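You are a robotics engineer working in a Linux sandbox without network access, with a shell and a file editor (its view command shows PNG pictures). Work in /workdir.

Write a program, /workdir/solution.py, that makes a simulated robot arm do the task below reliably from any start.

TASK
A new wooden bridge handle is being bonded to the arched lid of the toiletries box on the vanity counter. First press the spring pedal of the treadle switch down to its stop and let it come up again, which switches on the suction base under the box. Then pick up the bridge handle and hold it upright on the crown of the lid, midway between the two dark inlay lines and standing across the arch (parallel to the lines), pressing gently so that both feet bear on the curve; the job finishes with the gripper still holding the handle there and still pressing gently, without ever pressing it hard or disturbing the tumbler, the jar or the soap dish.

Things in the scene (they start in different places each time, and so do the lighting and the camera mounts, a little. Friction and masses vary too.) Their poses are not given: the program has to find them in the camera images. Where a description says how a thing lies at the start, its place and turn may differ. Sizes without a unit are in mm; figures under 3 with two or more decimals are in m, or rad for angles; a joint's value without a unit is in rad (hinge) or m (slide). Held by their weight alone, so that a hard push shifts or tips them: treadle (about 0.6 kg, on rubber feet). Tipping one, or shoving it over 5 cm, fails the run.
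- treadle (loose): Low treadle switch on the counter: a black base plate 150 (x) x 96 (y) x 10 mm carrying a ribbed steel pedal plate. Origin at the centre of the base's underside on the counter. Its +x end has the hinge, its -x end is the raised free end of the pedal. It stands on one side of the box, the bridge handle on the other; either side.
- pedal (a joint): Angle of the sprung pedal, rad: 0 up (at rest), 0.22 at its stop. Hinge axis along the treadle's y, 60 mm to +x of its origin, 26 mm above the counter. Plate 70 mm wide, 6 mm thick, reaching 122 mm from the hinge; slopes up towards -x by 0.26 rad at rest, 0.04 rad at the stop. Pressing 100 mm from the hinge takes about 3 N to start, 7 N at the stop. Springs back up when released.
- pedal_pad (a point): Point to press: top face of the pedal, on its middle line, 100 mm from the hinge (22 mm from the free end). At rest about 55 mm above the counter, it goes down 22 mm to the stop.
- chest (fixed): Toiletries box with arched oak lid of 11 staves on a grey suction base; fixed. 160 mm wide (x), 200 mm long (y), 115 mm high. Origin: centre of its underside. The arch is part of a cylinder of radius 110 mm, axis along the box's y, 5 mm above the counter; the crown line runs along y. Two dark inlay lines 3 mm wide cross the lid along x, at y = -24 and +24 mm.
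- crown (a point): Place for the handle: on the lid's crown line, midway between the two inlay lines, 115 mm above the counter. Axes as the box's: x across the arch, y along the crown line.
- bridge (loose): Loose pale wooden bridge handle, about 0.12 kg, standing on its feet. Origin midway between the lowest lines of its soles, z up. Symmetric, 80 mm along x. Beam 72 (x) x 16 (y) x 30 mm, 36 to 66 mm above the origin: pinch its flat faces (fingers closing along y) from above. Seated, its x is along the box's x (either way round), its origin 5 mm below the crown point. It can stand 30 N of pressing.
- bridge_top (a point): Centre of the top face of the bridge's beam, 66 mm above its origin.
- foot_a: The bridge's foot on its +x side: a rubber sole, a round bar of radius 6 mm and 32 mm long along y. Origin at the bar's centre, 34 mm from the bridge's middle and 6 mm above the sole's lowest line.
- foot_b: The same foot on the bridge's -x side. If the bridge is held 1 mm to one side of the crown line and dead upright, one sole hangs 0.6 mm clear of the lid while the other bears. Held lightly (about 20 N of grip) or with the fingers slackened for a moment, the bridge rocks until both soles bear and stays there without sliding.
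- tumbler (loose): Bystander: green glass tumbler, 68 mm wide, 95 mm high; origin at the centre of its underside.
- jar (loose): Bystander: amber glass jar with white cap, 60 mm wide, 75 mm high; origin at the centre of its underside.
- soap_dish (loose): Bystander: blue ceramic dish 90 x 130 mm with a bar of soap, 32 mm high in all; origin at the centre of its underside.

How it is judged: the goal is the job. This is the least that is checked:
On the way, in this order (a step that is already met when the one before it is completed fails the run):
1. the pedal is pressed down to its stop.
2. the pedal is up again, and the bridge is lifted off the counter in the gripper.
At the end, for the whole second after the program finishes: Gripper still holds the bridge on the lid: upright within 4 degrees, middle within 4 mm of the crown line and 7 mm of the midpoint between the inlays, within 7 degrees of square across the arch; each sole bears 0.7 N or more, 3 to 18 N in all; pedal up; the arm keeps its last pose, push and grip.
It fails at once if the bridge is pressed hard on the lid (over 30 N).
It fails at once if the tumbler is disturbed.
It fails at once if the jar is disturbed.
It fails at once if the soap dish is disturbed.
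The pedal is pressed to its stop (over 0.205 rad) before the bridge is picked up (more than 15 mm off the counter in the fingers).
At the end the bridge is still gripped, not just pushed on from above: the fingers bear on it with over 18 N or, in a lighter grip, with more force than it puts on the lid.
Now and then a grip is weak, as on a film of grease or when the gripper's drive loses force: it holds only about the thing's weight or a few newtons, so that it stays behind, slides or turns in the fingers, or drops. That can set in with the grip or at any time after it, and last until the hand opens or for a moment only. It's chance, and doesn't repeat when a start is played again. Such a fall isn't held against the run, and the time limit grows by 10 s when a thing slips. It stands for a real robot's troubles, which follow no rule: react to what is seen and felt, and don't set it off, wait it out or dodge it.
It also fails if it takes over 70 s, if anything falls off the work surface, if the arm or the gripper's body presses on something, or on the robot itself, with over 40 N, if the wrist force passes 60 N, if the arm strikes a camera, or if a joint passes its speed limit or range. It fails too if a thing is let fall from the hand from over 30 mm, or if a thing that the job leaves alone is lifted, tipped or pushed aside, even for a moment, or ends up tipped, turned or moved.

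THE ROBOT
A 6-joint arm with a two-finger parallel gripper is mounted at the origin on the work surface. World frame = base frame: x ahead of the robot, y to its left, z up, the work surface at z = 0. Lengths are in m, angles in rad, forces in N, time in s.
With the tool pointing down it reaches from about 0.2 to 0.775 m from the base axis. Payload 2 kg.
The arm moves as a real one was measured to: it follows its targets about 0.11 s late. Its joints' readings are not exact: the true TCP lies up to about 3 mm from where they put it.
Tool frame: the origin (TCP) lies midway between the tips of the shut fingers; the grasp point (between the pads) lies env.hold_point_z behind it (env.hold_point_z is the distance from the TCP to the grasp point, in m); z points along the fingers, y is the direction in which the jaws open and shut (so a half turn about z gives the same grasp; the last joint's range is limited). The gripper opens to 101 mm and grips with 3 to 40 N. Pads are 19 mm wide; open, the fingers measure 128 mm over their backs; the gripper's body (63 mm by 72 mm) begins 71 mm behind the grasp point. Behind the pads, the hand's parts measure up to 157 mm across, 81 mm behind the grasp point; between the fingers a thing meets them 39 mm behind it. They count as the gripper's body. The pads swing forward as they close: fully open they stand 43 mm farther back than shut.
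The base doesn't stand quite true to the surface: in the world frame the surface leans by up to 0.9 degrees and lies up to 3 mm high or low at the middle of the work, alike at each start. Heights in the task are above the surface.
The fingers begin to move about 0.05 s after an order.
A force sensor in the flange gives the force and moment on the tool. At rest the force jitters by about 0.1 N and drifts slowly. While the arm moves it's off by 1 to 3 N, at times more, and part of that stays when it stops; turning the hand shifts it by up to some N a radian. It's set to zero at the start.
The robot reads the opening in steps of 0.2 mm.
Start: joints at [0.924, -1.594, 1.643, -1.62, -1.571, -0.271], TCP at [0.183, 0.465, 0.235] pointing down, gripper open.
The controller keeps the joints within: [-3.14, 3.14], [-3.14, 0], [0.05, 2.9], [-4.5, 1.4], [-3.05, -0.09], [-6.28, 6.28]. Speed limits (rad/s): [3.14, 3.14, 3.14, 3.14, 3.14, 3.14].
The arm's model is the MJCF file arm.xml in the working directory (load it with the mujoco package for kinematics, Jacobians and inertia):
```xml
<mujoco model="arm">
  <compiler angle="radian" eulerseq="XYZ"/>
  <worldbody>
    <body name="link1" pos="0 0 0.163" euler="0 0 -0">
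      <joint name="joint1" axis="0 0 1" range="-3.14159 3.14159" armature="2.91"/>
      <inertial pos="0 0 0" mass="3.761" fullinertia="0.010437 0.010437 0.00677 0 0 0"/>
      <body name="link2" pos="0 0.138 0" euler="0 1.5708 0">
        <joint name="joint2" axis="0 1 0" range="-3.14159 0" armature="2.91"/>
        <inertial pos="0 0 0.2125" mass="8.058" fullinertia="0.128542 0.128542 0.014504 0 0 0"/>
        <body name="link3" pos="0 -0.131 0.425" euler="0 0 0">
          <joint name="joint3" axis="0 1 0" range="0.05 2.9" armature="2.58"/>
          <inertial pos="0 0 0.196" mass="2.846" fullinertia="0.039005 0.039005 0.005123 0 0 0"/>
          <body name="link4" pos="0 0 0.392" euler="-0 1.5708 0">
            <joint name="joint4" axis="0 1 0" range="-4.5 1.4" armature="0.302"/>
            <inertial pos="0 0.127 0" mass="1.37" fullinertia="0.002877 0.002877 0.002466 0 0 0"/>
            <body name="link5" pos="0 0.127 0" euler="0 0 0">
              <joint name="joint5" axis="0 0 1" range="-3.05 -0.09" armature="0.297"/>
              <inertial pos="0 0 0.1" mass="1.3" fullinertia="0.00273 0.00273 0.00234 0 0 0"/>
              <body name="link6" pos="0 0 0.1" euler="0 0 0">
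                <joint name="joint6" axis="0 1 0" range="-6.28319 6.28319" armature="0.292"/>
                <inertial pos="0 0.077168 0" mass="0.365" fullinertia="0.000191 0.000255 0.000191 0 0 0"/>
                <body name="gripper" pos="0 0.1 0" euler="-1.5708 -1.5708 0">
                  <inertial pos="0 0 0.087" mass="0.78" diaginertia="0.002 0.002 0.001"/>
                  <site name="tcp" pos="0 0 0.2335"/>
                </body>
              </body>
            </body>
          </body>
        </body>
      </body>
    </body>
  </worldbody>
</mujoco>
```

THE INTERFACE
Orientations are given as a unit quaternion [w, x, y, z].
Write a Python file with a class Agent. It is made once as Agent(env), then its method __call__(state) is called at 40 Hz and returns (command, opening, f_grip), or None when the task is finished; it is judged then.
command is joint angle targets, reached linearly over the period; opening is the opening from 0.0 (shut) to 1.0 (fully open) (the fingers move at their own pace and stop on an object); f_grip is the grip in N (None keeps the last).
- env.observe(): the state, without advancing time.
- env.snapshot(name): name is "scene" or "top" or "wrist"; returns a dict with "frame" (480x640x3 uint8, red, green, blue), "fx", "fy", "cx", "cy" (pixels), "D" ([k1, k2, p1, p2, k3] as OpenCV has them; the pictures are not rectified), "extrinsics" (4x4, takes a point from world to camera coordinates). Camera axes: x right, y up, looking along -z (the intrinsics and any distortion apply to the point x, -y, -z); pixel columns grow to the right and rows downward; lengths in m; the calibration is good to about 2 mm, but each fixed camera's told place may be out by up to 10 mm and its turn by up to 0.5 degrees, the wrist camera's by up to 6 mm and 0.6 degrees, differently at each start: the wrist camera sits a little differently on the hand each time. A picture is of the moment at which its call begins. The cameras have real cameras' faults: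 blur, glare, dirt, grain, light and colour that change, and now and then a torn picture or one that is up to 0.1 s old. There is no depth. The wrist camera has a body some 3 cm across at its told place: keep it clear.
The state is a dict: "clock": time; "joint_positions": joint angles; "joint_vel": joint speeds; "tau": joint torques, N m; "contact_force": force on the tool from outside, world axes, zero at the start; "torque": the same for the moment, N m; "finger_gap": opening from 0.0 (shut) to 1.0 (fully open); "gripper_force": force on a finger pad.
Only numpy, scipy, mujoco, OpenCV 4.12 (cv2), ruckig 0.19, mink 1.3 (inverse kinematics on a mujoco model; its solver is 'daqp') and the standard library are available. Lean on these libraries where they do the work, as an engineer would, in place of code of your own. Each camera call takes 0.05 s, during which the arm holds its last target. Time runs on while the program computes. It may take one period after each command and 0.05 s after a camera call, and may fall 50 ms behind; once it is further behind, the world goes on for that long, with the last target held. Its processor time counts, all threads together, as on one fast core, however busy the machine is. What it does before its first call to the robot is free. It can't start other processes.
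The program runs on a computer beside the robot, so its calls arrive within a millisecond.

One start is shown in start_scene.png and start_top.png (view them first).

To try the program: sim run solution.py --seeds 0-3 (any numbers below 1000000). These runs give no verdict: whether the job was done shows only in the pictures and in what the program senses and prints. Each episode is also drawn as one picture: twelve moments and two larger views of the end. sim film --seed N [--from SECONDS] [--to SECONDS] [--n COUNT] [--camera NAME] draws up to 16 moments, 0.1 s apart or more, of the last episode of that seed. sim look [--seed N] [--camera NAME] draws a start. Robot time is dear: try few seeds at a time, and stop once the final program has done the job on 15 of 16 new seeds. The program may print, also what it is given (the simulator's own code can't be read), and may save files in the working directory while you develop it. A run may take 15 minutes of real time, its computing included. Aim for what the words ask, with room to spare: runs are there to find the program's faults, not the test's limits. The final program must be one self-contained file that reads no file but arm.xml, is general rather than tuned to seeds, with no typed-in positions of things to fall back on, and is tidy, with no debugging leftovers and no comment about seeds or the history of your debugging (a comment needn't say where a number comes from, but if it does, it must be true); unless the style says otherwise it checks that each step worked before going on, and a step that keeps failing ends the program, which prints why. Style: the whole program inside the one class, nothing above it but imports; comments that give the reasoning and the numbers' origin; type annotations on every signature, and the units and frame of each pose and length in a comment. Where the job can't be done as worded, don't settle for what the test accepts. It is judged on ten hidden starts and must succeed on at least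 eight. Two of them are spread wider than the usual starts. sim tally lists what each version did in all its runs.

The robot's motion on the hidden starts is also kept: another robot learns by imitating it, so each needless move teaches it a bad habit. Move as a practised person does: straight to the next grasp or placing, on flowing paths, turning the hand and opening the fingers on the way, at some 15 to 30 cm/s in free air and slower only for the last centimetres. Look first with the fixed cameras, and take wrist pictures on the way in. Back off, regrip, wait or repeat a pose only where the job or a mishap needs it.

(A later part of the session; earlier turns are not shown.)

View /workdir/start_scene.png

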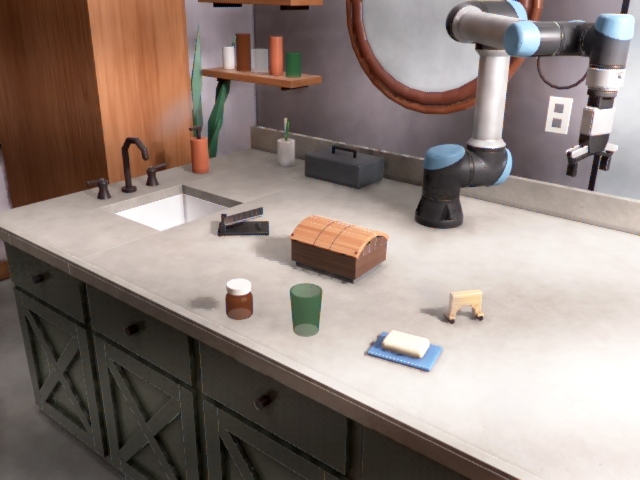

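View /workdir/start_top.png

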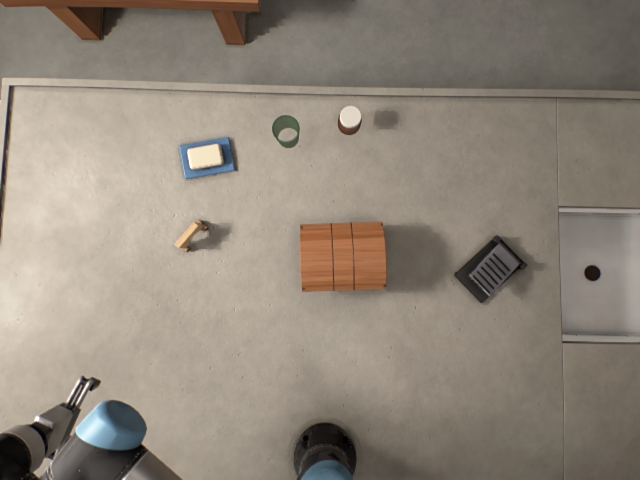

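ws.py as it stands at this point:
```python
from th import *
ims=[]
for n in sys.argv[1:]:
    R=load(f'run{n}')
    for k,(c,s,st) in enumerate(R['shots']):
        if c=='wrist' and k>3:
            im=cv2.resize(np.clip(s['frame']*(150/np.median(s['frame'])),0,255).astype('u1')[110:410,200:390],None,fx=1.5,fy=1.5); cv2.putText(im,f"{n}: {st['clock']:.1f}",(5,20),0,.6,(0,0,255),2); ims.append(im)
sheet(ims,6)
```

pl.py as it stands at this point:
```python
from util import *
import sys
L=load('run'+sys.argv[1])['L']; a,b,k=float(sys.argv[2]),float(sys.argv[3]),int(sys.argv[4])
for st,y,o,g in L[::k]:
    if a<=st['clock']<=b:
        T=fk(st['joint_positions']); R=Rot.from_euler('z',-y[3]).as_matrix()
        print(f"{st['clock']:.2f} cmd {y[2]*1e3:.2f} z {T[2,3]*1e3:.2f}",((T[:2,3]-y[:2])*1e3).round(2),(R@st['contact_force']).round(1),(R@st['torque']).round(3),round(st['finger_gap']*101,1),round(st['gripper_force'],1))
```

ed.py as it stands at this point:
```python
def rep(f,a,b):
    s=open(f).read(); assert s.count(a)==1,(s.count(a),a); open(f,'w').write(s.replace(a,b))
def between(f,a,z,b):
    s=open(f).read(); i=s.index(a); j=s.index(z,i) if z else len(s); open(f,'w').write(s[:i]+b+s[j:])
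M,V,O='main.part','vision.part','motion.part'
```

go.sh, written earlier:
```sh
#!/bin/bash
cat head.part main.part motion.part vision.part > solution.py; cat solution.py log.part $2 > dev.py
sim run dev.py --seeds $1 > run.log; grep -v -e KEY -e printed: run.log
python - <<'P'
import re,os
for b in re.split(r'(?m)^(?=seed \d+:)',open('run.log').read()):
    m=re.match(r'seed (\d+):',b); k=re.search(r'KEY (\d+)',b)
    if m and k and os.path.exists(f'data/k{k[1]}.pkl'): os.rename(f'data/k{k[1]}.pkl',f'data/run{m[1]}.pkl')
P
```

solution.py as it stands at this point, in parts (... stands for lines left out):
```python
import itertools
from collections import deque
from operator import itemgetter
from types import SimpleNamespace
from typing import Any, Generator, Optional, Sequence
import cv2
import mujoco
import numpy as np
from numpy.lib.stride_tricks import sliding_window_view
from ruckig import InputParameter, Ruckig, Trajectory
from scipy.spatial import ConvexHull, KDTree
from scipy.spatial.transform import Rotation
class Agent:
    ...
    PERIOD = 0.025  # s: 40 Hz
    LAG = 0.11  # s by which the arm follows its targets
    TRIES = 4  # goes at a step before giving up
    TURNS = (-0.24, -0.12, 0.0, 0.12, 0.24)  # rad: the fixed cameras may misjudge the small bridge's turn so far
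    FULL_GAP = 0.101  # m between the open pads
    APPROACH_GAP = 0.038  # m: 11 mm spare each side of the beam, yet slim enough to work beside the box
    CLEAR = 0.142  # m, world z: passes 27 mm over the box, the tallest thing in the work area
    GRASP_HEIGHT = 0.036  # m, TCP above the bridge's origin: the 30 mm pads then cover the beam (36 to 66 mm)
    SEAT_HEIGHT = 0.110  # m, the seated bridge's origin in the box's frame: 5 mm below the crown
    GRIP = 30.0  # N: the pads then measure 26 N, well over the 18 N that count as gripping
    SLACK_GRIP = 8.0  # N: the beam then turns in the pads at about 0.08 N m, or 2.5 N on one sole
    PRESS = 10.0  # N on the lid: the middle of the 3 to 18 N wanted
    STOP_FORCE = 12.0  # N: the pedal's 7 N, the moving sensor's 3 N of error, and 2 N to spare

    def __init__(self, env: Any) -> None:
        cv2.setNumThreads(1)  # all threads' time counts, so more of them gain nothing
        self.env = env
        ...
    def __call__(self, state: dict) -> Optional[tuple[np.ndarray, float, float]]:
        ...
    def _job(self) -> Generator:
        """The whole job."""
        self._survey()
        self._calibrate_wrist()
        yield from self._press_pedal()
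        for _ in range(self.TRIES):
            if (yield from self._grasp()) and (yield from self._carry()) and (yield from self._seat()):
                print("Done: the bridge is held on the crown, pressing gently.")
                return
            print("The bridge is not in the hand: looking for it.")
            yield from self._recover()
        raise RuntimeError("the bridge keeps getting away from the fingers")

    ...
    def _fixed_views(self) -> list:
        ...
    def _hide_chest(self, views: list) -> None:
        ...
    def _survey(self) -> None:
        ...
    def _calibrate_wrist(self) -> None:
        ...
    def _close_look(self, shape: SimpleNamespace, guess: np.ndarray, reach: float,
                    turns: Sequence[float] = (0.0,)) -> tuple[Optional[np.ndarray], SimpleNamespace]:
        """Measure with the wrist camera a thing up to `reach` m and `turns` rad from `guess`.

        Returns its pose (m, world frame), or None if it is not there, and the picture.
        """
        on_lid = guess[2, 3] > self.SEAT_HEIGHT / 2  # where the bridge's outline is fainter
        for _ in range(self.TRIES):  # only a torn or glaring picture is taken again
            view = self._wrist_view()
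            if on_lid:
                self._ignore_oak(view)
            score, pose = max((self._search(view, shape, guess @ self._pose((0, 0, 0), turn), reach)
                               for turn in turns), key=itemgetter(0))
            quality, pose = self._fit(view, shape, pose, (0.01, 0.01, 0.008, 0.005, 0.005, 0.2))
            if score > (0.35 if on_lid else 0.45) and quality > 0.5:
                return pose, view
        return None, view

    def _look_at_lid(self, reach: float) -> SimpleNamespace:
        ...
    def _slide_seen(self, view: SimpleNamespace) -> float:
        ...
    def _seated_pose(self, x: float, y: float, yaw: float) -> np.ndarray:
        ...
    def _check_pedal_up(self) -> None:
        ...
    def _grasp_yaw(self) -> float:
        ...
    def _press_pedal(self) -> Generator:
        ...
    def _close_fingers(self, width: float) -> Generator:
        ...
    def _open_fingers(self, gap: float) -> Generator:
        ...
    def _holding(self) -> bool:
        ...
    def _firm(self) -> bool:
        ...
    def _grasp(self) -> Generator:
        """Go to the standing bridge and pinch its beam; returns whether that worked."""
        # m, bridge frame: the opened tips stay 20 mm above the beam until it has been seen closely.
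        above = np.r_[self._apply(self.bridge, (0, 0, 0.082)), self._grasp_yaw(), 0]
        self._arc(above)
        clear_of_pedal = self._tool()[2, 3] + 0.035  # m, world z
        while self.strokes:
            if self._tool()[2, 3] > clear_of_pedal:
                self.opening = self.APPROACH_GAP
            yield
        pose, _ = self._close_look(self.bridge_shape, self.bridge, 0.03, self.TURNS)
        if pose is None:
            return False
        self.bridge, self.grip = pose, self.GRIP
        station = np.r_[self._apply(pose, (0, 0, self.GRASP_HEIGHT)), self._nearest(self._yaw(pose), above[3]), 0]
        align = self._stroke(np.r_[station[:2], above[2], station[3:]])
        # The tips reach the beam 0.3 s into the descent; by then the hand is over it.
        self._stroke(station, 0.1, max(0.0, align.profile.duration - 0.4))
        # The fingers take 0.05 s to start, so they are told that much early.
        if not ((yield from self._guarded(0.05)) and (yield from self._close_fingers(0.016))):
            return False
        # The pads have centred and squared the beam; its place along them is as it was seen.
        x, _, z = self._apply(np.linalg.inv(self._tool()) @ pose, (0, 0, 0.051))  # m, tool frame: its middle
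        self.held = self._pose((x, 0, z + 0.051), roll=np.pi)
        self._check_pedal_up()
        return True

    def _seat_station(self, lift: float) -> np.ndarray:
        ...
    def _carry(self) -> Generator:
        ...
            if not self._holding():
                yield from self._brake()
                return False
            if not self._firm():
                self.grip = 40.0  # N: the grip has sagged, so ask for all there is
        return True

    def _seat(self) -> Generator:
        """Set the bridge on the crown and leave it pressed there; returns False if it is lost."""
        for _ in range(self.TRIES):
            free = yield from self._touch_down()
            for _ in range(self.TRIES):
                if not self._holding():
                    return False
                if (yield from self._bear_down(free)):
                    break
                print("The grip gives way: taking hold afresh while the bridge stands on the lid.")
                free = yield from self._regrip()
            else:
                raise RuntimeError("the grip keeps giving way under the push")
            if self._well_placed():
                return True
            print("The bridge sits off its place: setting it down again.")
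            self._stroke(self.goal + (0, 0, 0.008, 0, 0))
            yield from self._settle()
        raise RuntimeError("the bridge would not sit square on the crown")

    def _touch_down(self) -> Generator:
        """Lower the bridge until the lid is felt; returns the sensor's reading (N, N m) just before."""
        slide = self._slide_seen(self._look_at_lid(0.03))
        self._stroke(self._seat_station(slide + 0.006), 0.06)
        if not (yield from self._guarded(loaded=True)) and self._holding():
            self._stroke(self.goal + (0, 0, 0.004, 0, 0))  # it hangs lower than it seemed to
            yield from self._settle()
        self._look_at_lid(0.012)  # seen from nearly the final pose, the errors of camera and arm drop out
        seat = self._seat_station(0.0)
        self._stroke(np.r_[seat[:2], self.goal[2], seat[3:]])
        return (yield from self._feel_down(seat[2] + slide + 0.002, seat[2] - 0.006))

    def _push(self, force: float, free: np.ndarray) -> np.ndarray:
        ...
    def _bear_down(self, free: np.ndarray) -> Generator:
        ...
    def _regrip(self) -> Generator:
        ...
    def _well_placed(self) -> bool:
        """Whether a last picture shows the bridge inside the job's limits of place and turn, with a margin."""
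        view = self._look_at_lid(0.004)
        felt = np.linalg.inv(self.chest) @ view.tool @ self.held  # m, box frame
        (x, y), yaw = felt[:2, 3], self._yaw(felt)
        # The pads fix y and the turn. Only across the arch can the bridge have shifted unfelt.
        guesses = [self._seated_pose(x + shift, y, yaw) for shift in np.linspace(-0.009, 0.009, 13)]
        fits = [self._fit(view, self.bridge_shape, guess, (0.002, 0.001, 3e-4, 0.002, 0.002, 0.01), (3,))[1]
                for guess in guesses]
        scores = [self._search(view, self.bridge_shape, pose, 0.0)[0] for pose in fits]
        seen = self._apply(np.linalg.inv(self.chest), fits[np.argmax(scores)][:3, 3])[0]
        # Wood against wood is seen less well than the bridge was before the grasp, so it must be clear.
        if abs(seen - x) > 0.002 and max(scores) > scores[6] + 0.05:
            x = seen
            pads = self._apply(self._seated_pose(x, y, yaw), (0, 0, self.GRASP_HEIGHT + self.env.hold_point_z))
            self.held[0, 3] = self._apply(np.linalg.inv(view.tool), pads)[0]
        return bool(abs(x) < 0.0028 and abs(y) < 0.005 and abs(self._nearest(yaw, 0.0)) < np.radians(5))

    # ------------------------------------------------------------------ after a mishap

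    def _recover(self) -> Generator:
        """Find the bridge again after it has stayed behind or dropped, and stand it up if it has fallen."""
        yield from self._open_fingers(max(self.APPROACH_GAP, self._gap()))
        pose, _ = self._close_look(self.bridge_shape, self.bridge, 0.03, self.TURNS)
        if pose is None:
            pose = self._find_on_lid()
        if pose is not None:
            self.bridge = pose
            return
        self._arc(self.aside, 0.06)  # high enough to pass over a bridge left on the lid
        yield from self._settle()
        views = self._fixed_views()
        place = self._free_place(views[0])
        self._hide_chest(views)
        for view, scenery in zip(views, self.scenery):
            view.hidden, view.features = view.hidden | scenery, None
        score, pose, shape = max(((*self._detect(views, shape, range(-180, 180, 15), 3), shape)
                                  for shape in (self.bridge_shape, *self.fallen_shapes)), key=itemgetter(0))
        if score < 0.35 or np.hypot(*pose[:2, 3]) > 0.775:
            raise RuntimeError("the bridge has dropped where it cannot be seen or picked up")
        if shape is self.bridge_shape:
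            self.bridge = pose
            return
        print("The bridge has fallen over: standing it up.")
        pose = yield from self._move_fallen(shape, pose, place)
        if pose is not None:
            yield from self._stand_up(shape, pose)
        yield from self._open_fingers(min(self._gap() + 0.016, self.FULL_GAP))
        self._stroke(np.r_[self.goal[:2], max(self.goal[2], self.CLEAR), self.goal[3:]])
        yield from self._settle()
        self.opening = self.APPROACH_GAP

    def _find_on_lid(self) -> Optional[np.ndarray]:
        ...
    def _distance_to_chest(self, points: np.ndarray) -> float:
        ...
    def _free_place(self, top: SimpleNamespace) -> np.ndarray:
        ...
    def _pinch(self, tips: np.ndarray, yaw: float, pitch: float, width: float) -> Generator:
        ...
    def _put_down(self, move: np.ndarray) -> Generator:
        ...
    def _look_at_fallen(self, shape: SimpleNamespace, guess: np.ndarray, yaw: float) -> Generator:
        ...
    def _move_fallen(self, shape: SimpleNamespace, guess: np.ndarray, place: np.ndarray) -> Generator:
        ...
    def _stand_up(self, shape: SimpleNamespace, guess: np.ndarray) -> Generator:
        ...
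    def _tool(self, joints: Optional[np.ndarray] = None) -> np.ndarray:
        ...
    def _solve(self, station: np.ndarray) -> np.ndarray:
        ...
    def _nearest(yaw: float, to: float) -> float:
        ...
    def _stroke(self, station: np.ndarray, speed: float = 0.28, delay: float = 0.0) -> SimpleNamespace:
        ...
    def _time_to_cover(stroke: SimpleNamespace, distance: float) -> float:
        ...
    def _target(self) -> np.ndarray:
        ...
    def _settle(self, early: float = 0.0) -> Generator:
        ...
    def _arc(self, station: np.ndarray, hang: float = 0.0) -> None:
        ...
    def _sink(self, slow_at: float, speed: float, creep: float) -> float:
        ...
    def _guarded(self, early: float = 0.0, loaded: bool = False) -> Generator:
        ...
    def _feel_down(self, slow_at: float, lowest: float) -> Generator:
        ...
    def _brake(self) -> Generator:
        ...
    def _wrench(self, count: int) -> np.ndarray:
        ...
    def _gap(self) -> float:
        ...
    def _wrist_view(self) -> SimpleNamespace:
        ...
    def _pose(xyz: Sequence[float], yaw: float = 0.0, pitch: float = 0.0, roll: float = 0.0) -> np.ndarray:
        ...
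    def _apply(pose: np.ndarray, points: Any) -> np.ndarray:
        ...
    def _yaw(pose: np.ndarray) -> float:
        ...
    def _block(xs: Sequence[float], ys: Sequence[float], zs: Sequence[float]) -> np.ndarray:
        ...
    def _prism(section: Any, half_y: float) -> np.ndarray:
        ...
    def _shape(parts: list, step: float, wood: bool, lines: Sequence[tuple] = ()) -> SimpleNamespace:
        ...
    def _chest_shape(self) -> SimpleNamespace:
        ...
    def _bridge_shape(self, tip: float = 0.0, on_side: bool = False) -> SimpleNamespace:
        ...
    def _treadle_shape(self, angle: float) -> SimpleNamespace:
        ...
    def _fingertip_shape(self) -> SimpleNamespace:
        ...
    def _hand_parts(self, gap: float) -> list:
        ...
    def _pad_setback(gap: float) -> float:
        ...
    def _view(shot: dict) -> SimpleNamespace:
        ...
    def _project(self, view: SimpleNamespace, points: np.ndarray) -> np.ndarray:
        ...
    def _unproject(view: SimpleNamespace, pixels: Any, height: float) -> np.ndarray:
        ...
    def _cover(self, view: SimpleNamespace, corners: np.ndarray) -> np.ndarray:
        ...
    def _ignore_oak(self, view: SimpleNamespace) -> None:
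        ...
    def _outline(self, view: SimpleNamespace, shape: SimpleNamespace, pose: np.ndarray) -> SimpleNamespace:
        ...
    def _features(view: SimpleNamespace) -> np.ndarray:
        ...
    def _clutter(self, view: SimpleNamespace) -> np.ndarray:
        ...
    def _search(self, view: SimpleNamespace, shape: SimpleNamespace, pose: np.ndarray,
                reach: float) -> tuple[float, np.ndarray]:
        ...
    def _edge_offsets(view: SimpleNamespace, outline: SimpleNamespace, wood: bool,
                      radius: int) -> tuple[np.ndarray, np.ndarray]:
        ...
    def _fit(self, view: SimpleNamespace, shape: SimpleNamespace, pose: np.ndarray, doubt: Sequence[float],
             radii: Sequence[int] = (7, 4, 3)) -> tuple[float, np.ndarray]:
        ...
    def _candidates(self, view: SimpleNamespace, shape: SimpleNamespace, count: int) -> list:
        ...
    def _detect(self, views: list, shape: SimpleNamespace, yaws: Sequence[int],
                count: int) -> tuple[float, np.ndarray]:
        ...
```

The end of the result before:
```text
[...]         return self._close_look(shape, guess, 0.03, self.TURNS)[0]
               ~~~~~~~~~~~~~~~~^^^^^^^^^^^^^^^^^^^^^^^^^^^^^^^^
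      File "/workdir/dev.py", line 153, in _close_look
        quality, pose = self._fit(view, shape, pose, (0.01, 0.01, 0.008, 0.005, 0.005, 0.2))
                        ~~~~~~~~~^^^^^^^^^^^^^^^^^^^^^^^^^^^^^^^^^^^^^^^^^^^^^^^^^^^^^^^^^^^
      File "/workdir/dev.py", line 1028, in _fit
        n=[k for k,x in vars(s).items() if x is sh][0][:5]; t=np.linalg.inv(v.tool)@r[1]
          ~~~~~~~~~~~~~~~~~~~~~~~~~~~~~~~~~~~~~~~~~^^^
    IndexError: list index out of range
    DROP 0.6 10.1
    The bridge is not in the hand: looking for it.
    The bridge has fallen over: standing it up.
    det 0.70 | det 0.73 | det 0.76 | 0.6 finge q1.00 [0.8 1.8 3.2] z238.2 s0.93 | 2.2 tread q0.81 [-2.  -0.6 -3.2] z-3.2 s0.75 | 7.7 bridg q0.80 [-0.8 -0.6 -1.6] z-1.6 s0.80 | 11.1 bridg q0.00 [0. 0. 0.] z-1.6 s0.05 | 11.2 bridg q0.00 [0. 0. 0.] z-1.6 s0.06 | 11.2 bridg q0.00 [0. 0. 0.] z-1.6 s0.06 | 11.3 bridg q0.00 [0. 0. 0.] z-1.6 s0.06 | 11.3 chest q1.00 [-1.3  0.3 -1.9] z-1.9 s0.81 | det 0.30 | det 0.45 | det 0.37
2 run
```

```bash
cd /workdir; sed -i "s/if x is sh\]\[0\]\[:5\]/if x is sh]+['falln']; n=n[0][:5]/" log.part; python ws.py 20 21; python pl.py 21 13.6 20.2 5; sim film --seed 20 --from 16 --to 27 --n 4 --camera scene
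```

View /workdir/pics/w.png

```text
13.66 cmd 167.50 z 168.17 [ 0.05 -0.04] [1.7 0.1 1.9] [ 0.07   0.079 -0.038] 14.9 32.6
13.78 cmd 167.50 z 167.63 [ 0.   -0.01] [ 1.8  0.3 -0.2] [-0.111  0.057 -0.045] 23.1 0.3
13.91 cmd 165.87 z 167.45 [0.   0.02] [1.9 0.1 0.3] [-0.058  0.059 -0.047] 30.0 0.1
14.03 cmd 157.03 z 165.33 [0.1  0.02] [ 1.4 -0.4  0.7] [-0.105  0.039 -0.051] 30.0 0.2
14.16 cmd 146.65 z 157.16 [0.16 0.02] [ 0.7 -0.6  1.8] [-0.122  0.072 -0.05 ] 30.0 0.2
14.28 cmd 143.06 z 147.52 [-0.01  0.09] [ 3.2 -0.9  0.8] [-0.199  0.058 -0.047] 30.0 0.3
14.41 cmd 143.01 z 143.57 [-0.04  0.1 ] [ 2.5 -0.4  0.6] [-0.239  0.058 -0.057] 30.0 0.4
14.53 cmd 143.01 z 143.13 [0.07 0.11] [ 2.3 -0.8  0.9] [-0.239  0.122 -0.049] 28.0 0.3
14.66 cmd 143.01 z 143.01 [-0.01  0.02] [ 2.6 -0.1  0.7] [-0.017 -0.069 -0.052] 15.1 35.7
14.78 cmd 142.90 z 143.01 [-0.01  0.04] [2.7 0.1 0. ] [ 0.008 -0.052 -0.056] 15.7 12.4
14.91 cmd 142.65 z 142.92 [0.04 0.05] [ 2.6 -0.   1.4] [-0.056 -0.007 -0.067] 15.7 12.6
15.03 cmd 142.46 z 142.81 [0.12 0.04] [ 2.5 -0.1  2.8] [-0.074 -0.047 -0.073] 15.7 12.6
15.16 cmd 142.32 z 142.73 [0.19 0.02] [ 2.4 -0.1  3.3] [-0.104 -0.015 -0.077] 15.7 12.5
15.28 cmd 142.22 z 142.67 [0.23 0.01] [ 1.9 -0.2  3.9] [-0.126  0.011 -0.066] 15.7 12.4
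15.41 cmd 142.02 z 142.63 [0.25 0.02] [3.5 0.  6.1] [-0.04  -0.478 -0.052] 15.2 31.7
15.53 cmd 141.90 z 142.60 [0.35 0.01] [ 3.5 -0.1  7.4] [-0.051 -0.488 -0.059] 15.2 31.9
15.66 cmd 141.82 z 142.58 [ 0.42 -0.02] [ 3.2 -0.3  8.2] [-0.107 -0.405 -0.05 ] 15.2 32.0
15.78 cmd 141.78 z 142.57 [ 0.47 -0.02] [ 2.8 -0.6  8.7] [-0.141 -0.303 -0.06 ] 15.2 32.1
15.91 cmd 141.74 z 142.57 [ 0.5  -0.02] [ 2.4 -0.6  8.9] [-0.174 -0.209 -0.047] 15.2 32.2
16.03 cmd 141.72 z 142.57 [ 0.53 -0.03] [ 2.3 -0.4  8.9] [-0.195 -0.153 -0.058] 15.2 32.2
16.16 cmd 141.70 z 142.56 [ 0.54 -0.04] [ 2.1 -0.6  9. ] [-0.21  -0.102 -0.044] 15.2 32.2
16.28 cmd 141.70 z 142.54 [ 0.53 -0.03] [ 1.9 -0.6  9.3] [-0.216 -0.074 -0.049] 15.2 32.3
16.41 cmd 141.71 z 142.55 [ 0.53 -0.04] [ 1.9 -0.8  9.2] [-0.216 -0.069 -0.048] 15.2 32.3
16.58 cmd 144.20 z 142.62 [ 0.45 -0.02] [ 1.5 -0.3  6.4] [-0.226  0.057 -0.061] 15.2 31.9
16.71 cmd 148.95 z 144.36 [-0.12  0.03] [ 2.1  0.8 -1. ] [ 0.008  0.084 -0.055] 15.2 30.8
16.83 cmd 149.70 z 148.37 [-0.01  0.  ] [ 2.6  0.2 -0.5] [ 0.003  0.085 -0.055] 15.2 30.8
17.01 cmd 150.69 z 149.63 [-2.24  0.93] [ 2.5 -0.1 -0.9] [-0.004  0.041 -0.056] 15.2 30.8
17.13 cmd 153.35 z 150.78 [-5.92  2.49] [ 2.5  0.1 -0.6] [-0.017  0.033 -0.059] 15.2 30.8
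17.26 cmd 155.15 z 153.20 [-4.48  1.88] [ 1.7  0.7 -0.6] [-0.014  0.089 -0.051] 15.2 30.8
17.43 cmd 154.75 z 154.99 [-0.39  0.19] [ 2.4  0.5 -1.4] [-0.009  0.099 -0.049] 15.2 30.8
17.56 cmd 153.50 z 154.59 [-0.1  0.1] [ 2.1  0.3 -1.2] [-0.013  0.078 -0.066] 15.2 30.8
17.68 cmd 152.25 z 153.45 [-0.05  0.02] [ 2.2  0.2 -1. ] [ 0.     0.075 -0.037] 15.2 30.8
17.81 cmd 151.01 z 152.21 [-0.04  0.01] [ 2.6  0.3 -0.6] [ 0.004  0.075 -0.057] 15.2 30.8
17.93 cmd 150.26 z 151.03 [-0.06  0.  ] [ 2.5  0.5 -1.1] [-0.017  0.078 -0.071] 15.2 30.8
18.06 cmd 149.51 z 150.20 [-0.06  0.01] [ 2.1  0.1 -0.5] [-0.005  0.083 -0.057] 15.2 30.8
18.18 cmd 148.76 z 149.43 [-0.06  0.01] [ 2.4  0.1 -0.7] [-0.01   0.082 -0.069] 15.2 30.8
18.31 cmd 148.01 z 148.70 [-0.05  0.01] [ 2.4  0.5 -0.7] [-0.012  0.08  -0.068] 15.2 30.8
18.43 cmd 147.26 z 147.95 [-0.05  0.01] [ 2.2  0.7 -0. ] [-0.008  0.089 -0.074] 15.2 30.9
18.56 cmd 146.87 z 147.48 [ 0.14 -0.04] [1.2 0.8 3.3] [-0.     0.135 -0.062] 15.7 11.5
18.68 cmd 146.80 z 147.32 [ 0.26 -0.1 ] [1.3 0.5 4.6] [ 0.021  0.158 -0.067] 15.7 11.7
18.81 cmd 146.74 z 147.26 [ 0.29 -0.11] [0.9 0.6 4.6] [ 0.026  0.211 -0.058] 15.7 11.7
18.93 cmd 146.68 z 147.22 [ 0.31 -0.11] [0.6 0.6 4.7] [ 0.021  0.256 -0.063] 15.7 11.7
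19.06 cmd 146.60 z 147.19 [ 0.32 -0.11] [0.8 0.4 5. ] [ 0.024  0.26  -0.061] 15.7 11.7
19.18 cmd 146.39 z 147.05 [ 0.28 -0.09] [1.8 0.5 5.6] [ 0.037 -0.101 -0.064] 15.2 32.5
19.31 cmd 146.23 z 146.97 [ 0.35 -0.11] [1.7 0.8 6.5] [ 0.033 -0.093 -0.061] 15.2 32.7
19.43 cmd 146.13 z 146.91 [ 0.41 -0.13] [1.6 0.7 7.7] [ 0.044 -0.084 -0.051] 15.2 32.8
19.56 cmd 146.06 z 146.88 [ 0.45 -0.13] [1.1 0.5 8.1] [ 0.039 -0.07  -0.062] 15.2 32.9
19.68 cmd 146.01 z 146.86 [ 0.49 -0.15] [1.3 0.7 8.4] [ 0.035 -0.056 -0.058] 15.2 32.9
19.81 cmd 146.00 z 146.85 [ 0.5  -0.16] [1.  0.5 9. ] [ 0.025 -0.026 -0.061] 15.2 32.9
19.93 cmd 146.00 z 146.85 [ 0.5  -0.15] [1.1 0.7 8.8] [ 0.016 -0.024 -0.052] 15.2 33.0
picture: /workdir/pics/part_1_20.png
```

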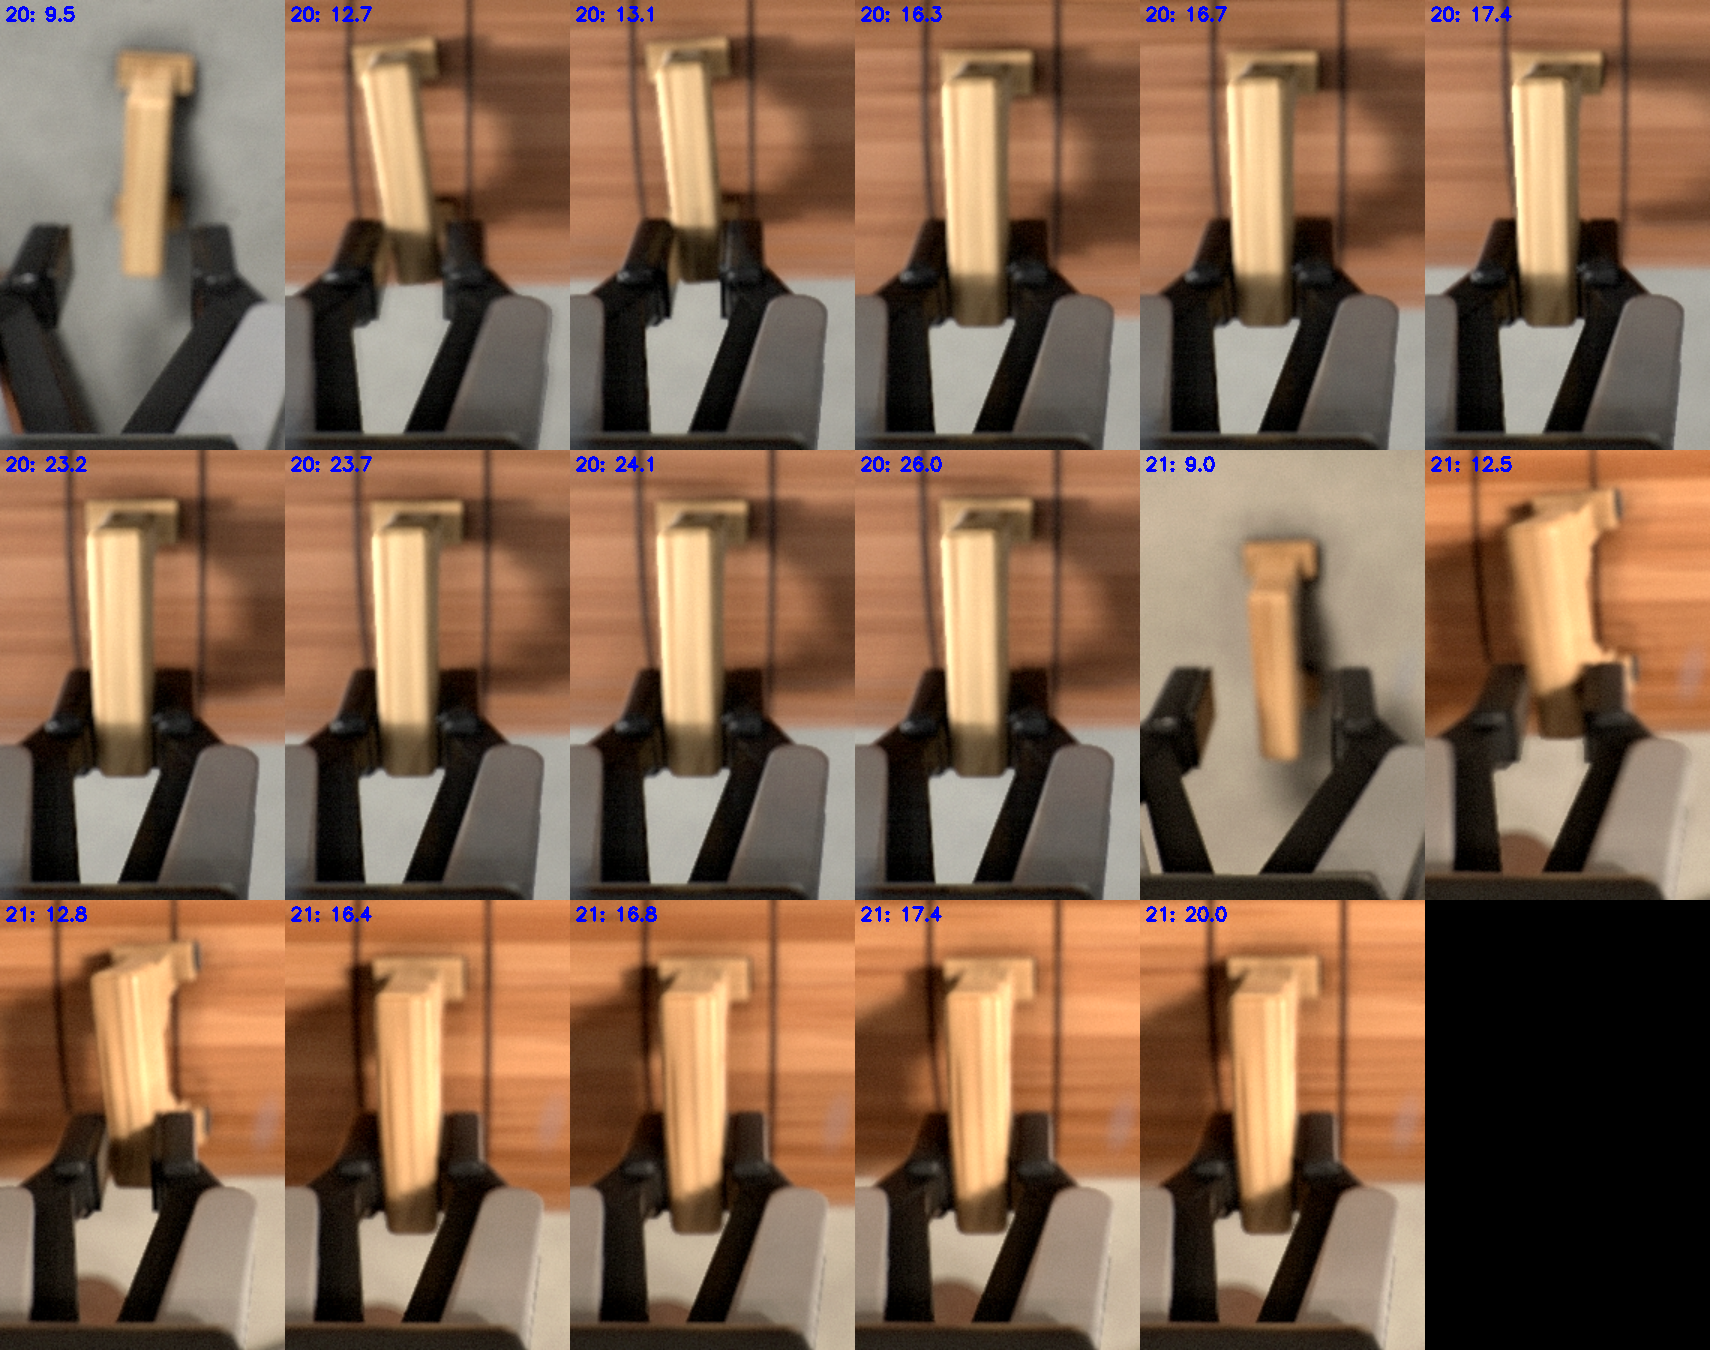

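```bash
cd /workdir; python - <<'E'
from ed import *
between(M,"    def _seat(self)","    def _touch_down",'''    def _seat(self) -> Generator:
        """Set the bridge on the crown and leave it pressed there; returns False if it is lost or sits askew."""
        free = yield from self._touch_down()
        for _ in range(self.TRIES):
            bears = self._holding() and (yield from self._bear_down(free))
            if not (self._holding() and self._well_placed()):
                return False
            if bears:
                return True
            print("The grip gives way: taking hold afresh while the bridge stands on the lid.")
            free = yield from self._regrip()
        raise RuntimeError("the grip keeps giving way under the push")

''')
rep(M,"The bridge is not in the hand: looking for it.","The bridge is not held as it should be: looking for it to grasp it anew.")
rep(M,"for shift in np.linspace(-0.009, 0.009, 13)]","for shift in np.linspace(-0.014, 0.014, 15)]")
between(M,"        if abs(seen - x) > 0.002","    # ------------------------------------------------------------------ after",'''        if max(scores) > scores[len(scores) // 2] + 0.05:
            x = seen
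        return bool(max(scores) > 0.22 and abs(x) < 0.0028 and abs(y) < 0.005
                    and abs(self._nearest(yaw, 0.0)) < np.radians(5))

''')
rep(M,"SLACK_GRIP = 8.0  # N: the beam then turns in the pads at about 0.08 N m, or 2.5 N on one sole","SLACK_GRIP = 6.0  # N: the beam then turns in the pads at about 0.1 N m, or 3 N on one sole")
rep(M,'''        station = np.r_[self._apply(pose, (0, 0, self.GRASP_HEIGHT)), self._nearest(self._yaw(pose), above[3]), 0]
''','''        yaw = self._nearest(self._yaw(pose), above[3])
        lean = -np.arcsin(pose[2, 0]) * np.cos(yaw - self._yaw(pose))  # rad; it leans if left off the crown
        station = np.r_[self._apply(pose, (0, 0, self.GRASP_HEIGHT)), yaw, lean]
''')
rep(M,'''            if score > (0.35''','''            if on_lid:  # the outline's middle, 45 mm up, tells how far round the arch it stands and leans
                local = np.linalg.inv(self.chest) @ pose
                x, y, _ = self._apply(local, (0, 0, 0.045))
                quality, pose = self._fit(view, shape, self._seated_pose(x * 105 / 150, y, self._yaw(local)),
                                          (0.003, 0.003, 0.001, 0.02, 0.01, 0.1), (4, 3))
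            if score > (0.35''')
rep(M,'''self._gap()))
        pose, _''','''self._gap()))
        if self._distance_to_chest(self.goal[None, :3]) == 0:  # rise to where a grasp on the lid begins
            self._stroke(np.r_[self.goal[:2], self.chest[2, 3] + self.SEAT_HEIGHT + self.LOOK_HEIGHT, self.goal[3:]])
            yield from self._settle()
        pose, _''')
rep(M,"        # m, bridge frame: the opened tips stay 20 mm above the beam until it has been seen closely.\n","")
rep(M,"(0, 0, 0.082)","(0, 0, self.LOOK_HEIGHT)")
rep(M,"    SEAT_HEIGHT =","    LOOK_HEIGHT = 0.082  # m, likewise: the opened tips stay 20 mm over the beam until it is seen closely\n    SEAT_HEIGHT =")
rep('drop.part',"s.opening=.024","s.opening=.018")
E
./go.sh 20-21 drop.part | grep -v -e drawn ;./go.sh 24-25 drop.part
```

```text
seed 20: ran (21.29 s, 0.67 s of it while the program computed)
  peaks (forces smoothed over 0.04 s; joint_speed as a share of its limit): {'wrist_N': 19.85, 'joint_speed': 0.35}
    DROP 0.88 12.4
    BEAR 13.6 False F [0.3 0.2 0.9] M [ 0.01 -0.04 -0.  ] cop -68.0 moved [0. 0. 0.] pos [  0.   -0.1 135.9] grip 35.0
    SEEN -0.1 3.0 y -0.0 yaw -0.0 0.38
    The bridge is not held as it should be: looking for it to grasp it anew.
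    BEAR 19.9 True F [0.2 0.6 9.8] M [0.06 0.11 0.01] cop -20.0 moved [-0.6  0.1 -0.1] pos [ -0.    0.  109.7] grip 28.9
    SEEN 0.1 -0.6 y 0.1 yaw 0.0 0.57
    Done: the bridge is held on the crown, pressing gently.
    det 0.78 | det 0.63 | det 0.71 | 0.5 finge q0.99 [1.4 2.7 4.3] z239.3 s0.89 | 4.5 tread q0.74 [1.2 0.3 2.3] z2.3 s0.73 | 9.4 bridg q0.88 [-0.2 -1.  -4.6] z-4.6 s0.74 | 12.7 chest q0.99 [-1.3 -0.8 -3.8] z-3.8 s0.75 | slide 1.8 | 13.1 chest q0.98 [0.2 0.2 0.2] z-3.6 s0.76 | 13.6 chest q0.99 [ 0.  -0.1  0.1] z-3.5 s0.79 | 14.4 bridg q0.00 [0. 0. 0.] z-4.6 s0.38 | 14.5 bridg q0.00 [0. 0. 0.] z-4.6 s0.00 | 14.5 bridg q0.00 [0. 0. 0.] z-4.6 s0.00 | 14.6 bridg q0.00 [0. 0. 0.] z-4.6 s0.00 | 14.6 chest q0.91 [-0.   0.2 -0.1] z-3.6 s0.79 | 15.4 bridg q0.87 [0.9 0.2 0.3] z106.6 s0.75 | 17.1 chest q0.98 [-0.2 -0.1 -0.1] z-3.7 s0.77 | slide 0.2 | 17.6 chest q0.98 [ 0.  -0.1  0.1] z-3.6 s0.75 | 19.9 chest q0.95 [-0.2  0.  -0. ] z-3.6 s0.76
seed 21: ran (21.35 s, 0.92 s of it while the program computed)
  peaks (forces smoothed over 0.04 s; joint_speed as a share of its limit): {'wrist_N': 25.07, 'joint_speed': 0.56}
    DROP 0.88 12.4
    BEAR 13.6 False F [ 0.  -0.2  0.7] M [-0.02 -0.01  0.01] cop -12.5 moved [0. 0. 0.] pos [  0.1   0.6 137.9] grip 30.8
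    SEEN 0.1 -8.5 y 0.6 yaw 180.0 0.4
    The bridge is not held as it should be: looking for it to grasp it anew.
    BEAR 20.0 True F [-0.4 -0.3  9.8] M [ 0.03 -0.12  0.02] cop 26.2 moved [-0.3 -0.  -0.6] pos [  0.4  -0.  109.3] grip 29.2
    SEEN 0.5 -0.7 y 0.1 yaw -180.0 0.43
    Done: the bridge is held on the crown, pressing gently.
    det 0.71 | det 0.68 | det 0.66 | 0.7 finge q0.99 [0.8 1.3 2.7] z237.7 s0.90 | 4.3 tread q0.76 [2.9 1.4 1.7] z1.7 s0.68 | 9.2 bridg q0.65 [-1.5 -2.7 -6.9] z-6.9 s0.75 | 12.7 chest q0.94 [ 1.7 -0.2 -3.3] z-3.3 s0.74 | slide 29.3 | 13.1 chest q0.95 [-0.6 -1.   0.2] z-3.1 s0.73 | 13.6 chest q0.97 [-0.2  0.2  0. ] z-3.0 s0.79 | 14.4 bridg q0.00 [0. 0. 0.] z-6.9 s0.40 | 14.4 bridg q0.00 [0. 0. 0.] z-6.9 s0.00 | 14.5 bridg q0.00 [0. 0. 0.] z-6.9 s0.00 | 14.5 bridg q0.00 [0. 0. 0.] z-6.9 s0.00 | 14.6 chest q0.97 [-0.   0.2  0.1] z-2.9 s0.77 | 15.4 bridg q0.90 [ 0.2  0.3 -0.9] z106.1 s0.75 | 17.1 chest q0.97 [-0.6 -1.4  0. ] z-2.9 s0.78 | slide 0.1 | 17.7 chest q0.97 [ 0.2 -0.1  0.1] z-2.8 s0.78 | 20.0 chest q0.97 [-0.1 -0.1 -0.2] z-3.0 s0.78
2 run
seed 24: ran (46.31 s, 1.18 s of it while the program computed)
  peaks (forces smoothed over 0.04 s; joint_speed as a share of its limit): {'wrist_N': 18.07, 'joint_speed': 0.82}
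    DROP 0.45 9.8
    The bridge is not held as it should be: looking for it to grasp it anew.
    The bridge has fallen over: standing it up.
    BEAR 44.9 True F [-0.3 -0.3  9.8] M [-0.11 -0.09  0.01] cop 18.5 moved [-0.2  0.2 -0.2] pos [  0.3   0.  113.5] grip 29.2
    SEEN 0.4 0.9 y -0.2 yaw 180.0 0.46
    Done: the bridge is held on the crown, pressing gently.
    det 0.79 | det 0.77 | det 0.75 | 0.4 finge q0.99 [-0.8 -0.8 -0.9] z234.1 s0.91 | 2.1 tread q0.71 [-1.   0.5 -1.7] z-1.7 s0.72 | 7.7 bridg q0.79 [ 0.3 -3.1  2.7] z2.7 s0.67 | 10.8 bridg q0.00 [0. 0. 0.] z2.7 s0.03 | 10.8 bridg q0.00 [0. 0. 0.] z2.7 s0.04 | 10.9 bridg q0.00 [0. 0. 0.] z2.7 s0.03 | 10.9 bridg q0.00 [0. 0. 0.] z2.7 s0.04 | 11.0 chest q0.90 [-1.2  2.2 -5.3] z-5.3 s0.63 | det 0.37 | det 0.73 | det 0.39 | 19.1 falln q0.66 [1.7 2.8 4.7] z4.7 s0.80 | 28.9 falln q0.71 [ 0.8 -1.  -0.9] z-0.9 s0.68 | 39.5 bridg q0.83 [-1.2 -0.   1.8] z0.9 s0.63 | 42.7 chest q0.98 [-1.4  0.7  2.3] z-3.0 s0.73 | slide 0.6 | 43.1 chest q0.97 [-0.1 -0.2  0.1] z-2.9 s0.77 | 44.9 chest q0.98 [-0.2  0.1 -0.1] z-2.9 s0.77
seed 25: ran (71.46 s, 2.28 s of it while the program computed)
  peaks (forces smoothed over 0.04 s; joint_speed as a share of its limit): {'wrist_N': 19.21, 'joint_speed': 0.82}
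    DROP 0.6 10.1
    The bridge is not held as it should be: looking for it to grasp it anew.
    The bridge has fallen over: standing it up.
    The bridge is not held as it should be: looking for it to grasp it anew.
    The bridge has fallen over: standing it up.
    BEAR 70.0 True F [-0.1 -0.2  9.8] M [-0.07 -0.1   0.01] cop 12.5 moved [-0.5  0.2 -0.4] pos [  0.1   0.  109. ] grip 29.0
    SEEN 0.0 0.1 y -0.1 yaw -180.0 0.39
    Done: the bridge is held on the crown, pressing gently.
    det 0.70 | det 0.73 | det 0.76 | 0.6 finge q1.00 [0.8 1.8 3.2] z238.2 s0.93 | 2.2 tread q0.81 [-2.  -0.6 -3.2] z-3.2 s0.75 | 7.7 bridg q0.80 [-0.8 -0.6 -1.6] z-1.6 s0.80 | 11.5 bridg q0.00 [0. 0. 0.] z-1.6 s0.06 | 11.6 bridg q0.00 [0. 0. 0.] z-1.6 s0.05 | 11.6 bridg q0.00 [0. 0. 0.] z-1.6 s0.05 | 11.7 bridg q0.00 [0. 0. 0.] z-1.6 s0.04 | 11.7 chest q1.00 [-1.5  0.7 -1.8] z-1.8 s0.82 | det 0.29 | det 0.50 | det 0.35 | 19.4 falln q0.68 [ 1.  -1.1 -2. ] z-2.0 s0.79 | 27.1 falln q0.00 [0. 0. 0.] z0.0 s0.04 | 27.1 falln q0.00 [0. 0. 0.] z0.0 s0.03 | 27.2 falln q0.00 [0. 0. 0.] z0.0 s0.04 | 27.2 falln q0.00 [0. 0. 0.] z0.0 s0.03 | 29.2 bridg q0.00 [-0.  0.  0.] z-1.6 s0.07 | 29.2 bridg q0.00 [-0.  0. -0.] z-1.6 s0.07 | 29.3 bridg q0.00 [-0.  0.  0.] z-1.6 s0.06 | 29.3 bridg q0.00 [-0.  0.  0.] z-1.6 s0.06 | 29.4 bridg q0.00 [-0.  0.  0.] z-1.6 s0.06 | 29.4 bridg q0.00 [-0.  0.  0.] z-1.6 s0.06 | 29.5 bridg q0.00 [-0.  0.  0.] z-1.6 s0.07 | 29.6 bridg q0.00 [-0.  0.  0.] z-1.6 s0.06 | 29.6 chest q0.00 [0. 0. 0.] z-1.8 s0.00 | 29.6 chest q0.00 [0. 0. 0.] z-1.8 s0.00 | 29.7 chest q0.00 [0. 0. 0.] z-1.8 s0.00 | 29.8 chest q0.00 [0. 0. 0.] z-1.8 s0.00 | det 0.28 | det 0.48 | det 0.35 | 38.3 falln q0.72 [ 1.3 -1.  -1.6] z-1.6 s0.79 | 53.3 falln q0.69 [-0.4 -1.1 -1.4] z-1.4 s0.71 | 63.6 bridg q0.92 [-0.9  0.5 -1.6] z-3.0 s0.76 | 67.1 chest q0.96 [ 0.3 -0.6 -0.9] z-2.7 s0.74 | slide 0.0 | 67.6 chest q0.94 [ 0.9 -0.4  0.2] z-2.5 s0.74 | 70.0 chest q0.93 [-0.  -1.3 -0. ] z-2.6 s0.73
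seed 24 drawn, picture: /workdir/pics/film_51_24.png
seed 25 drawn, picture: /workdir/pics/film_51_25.png
2 run
```

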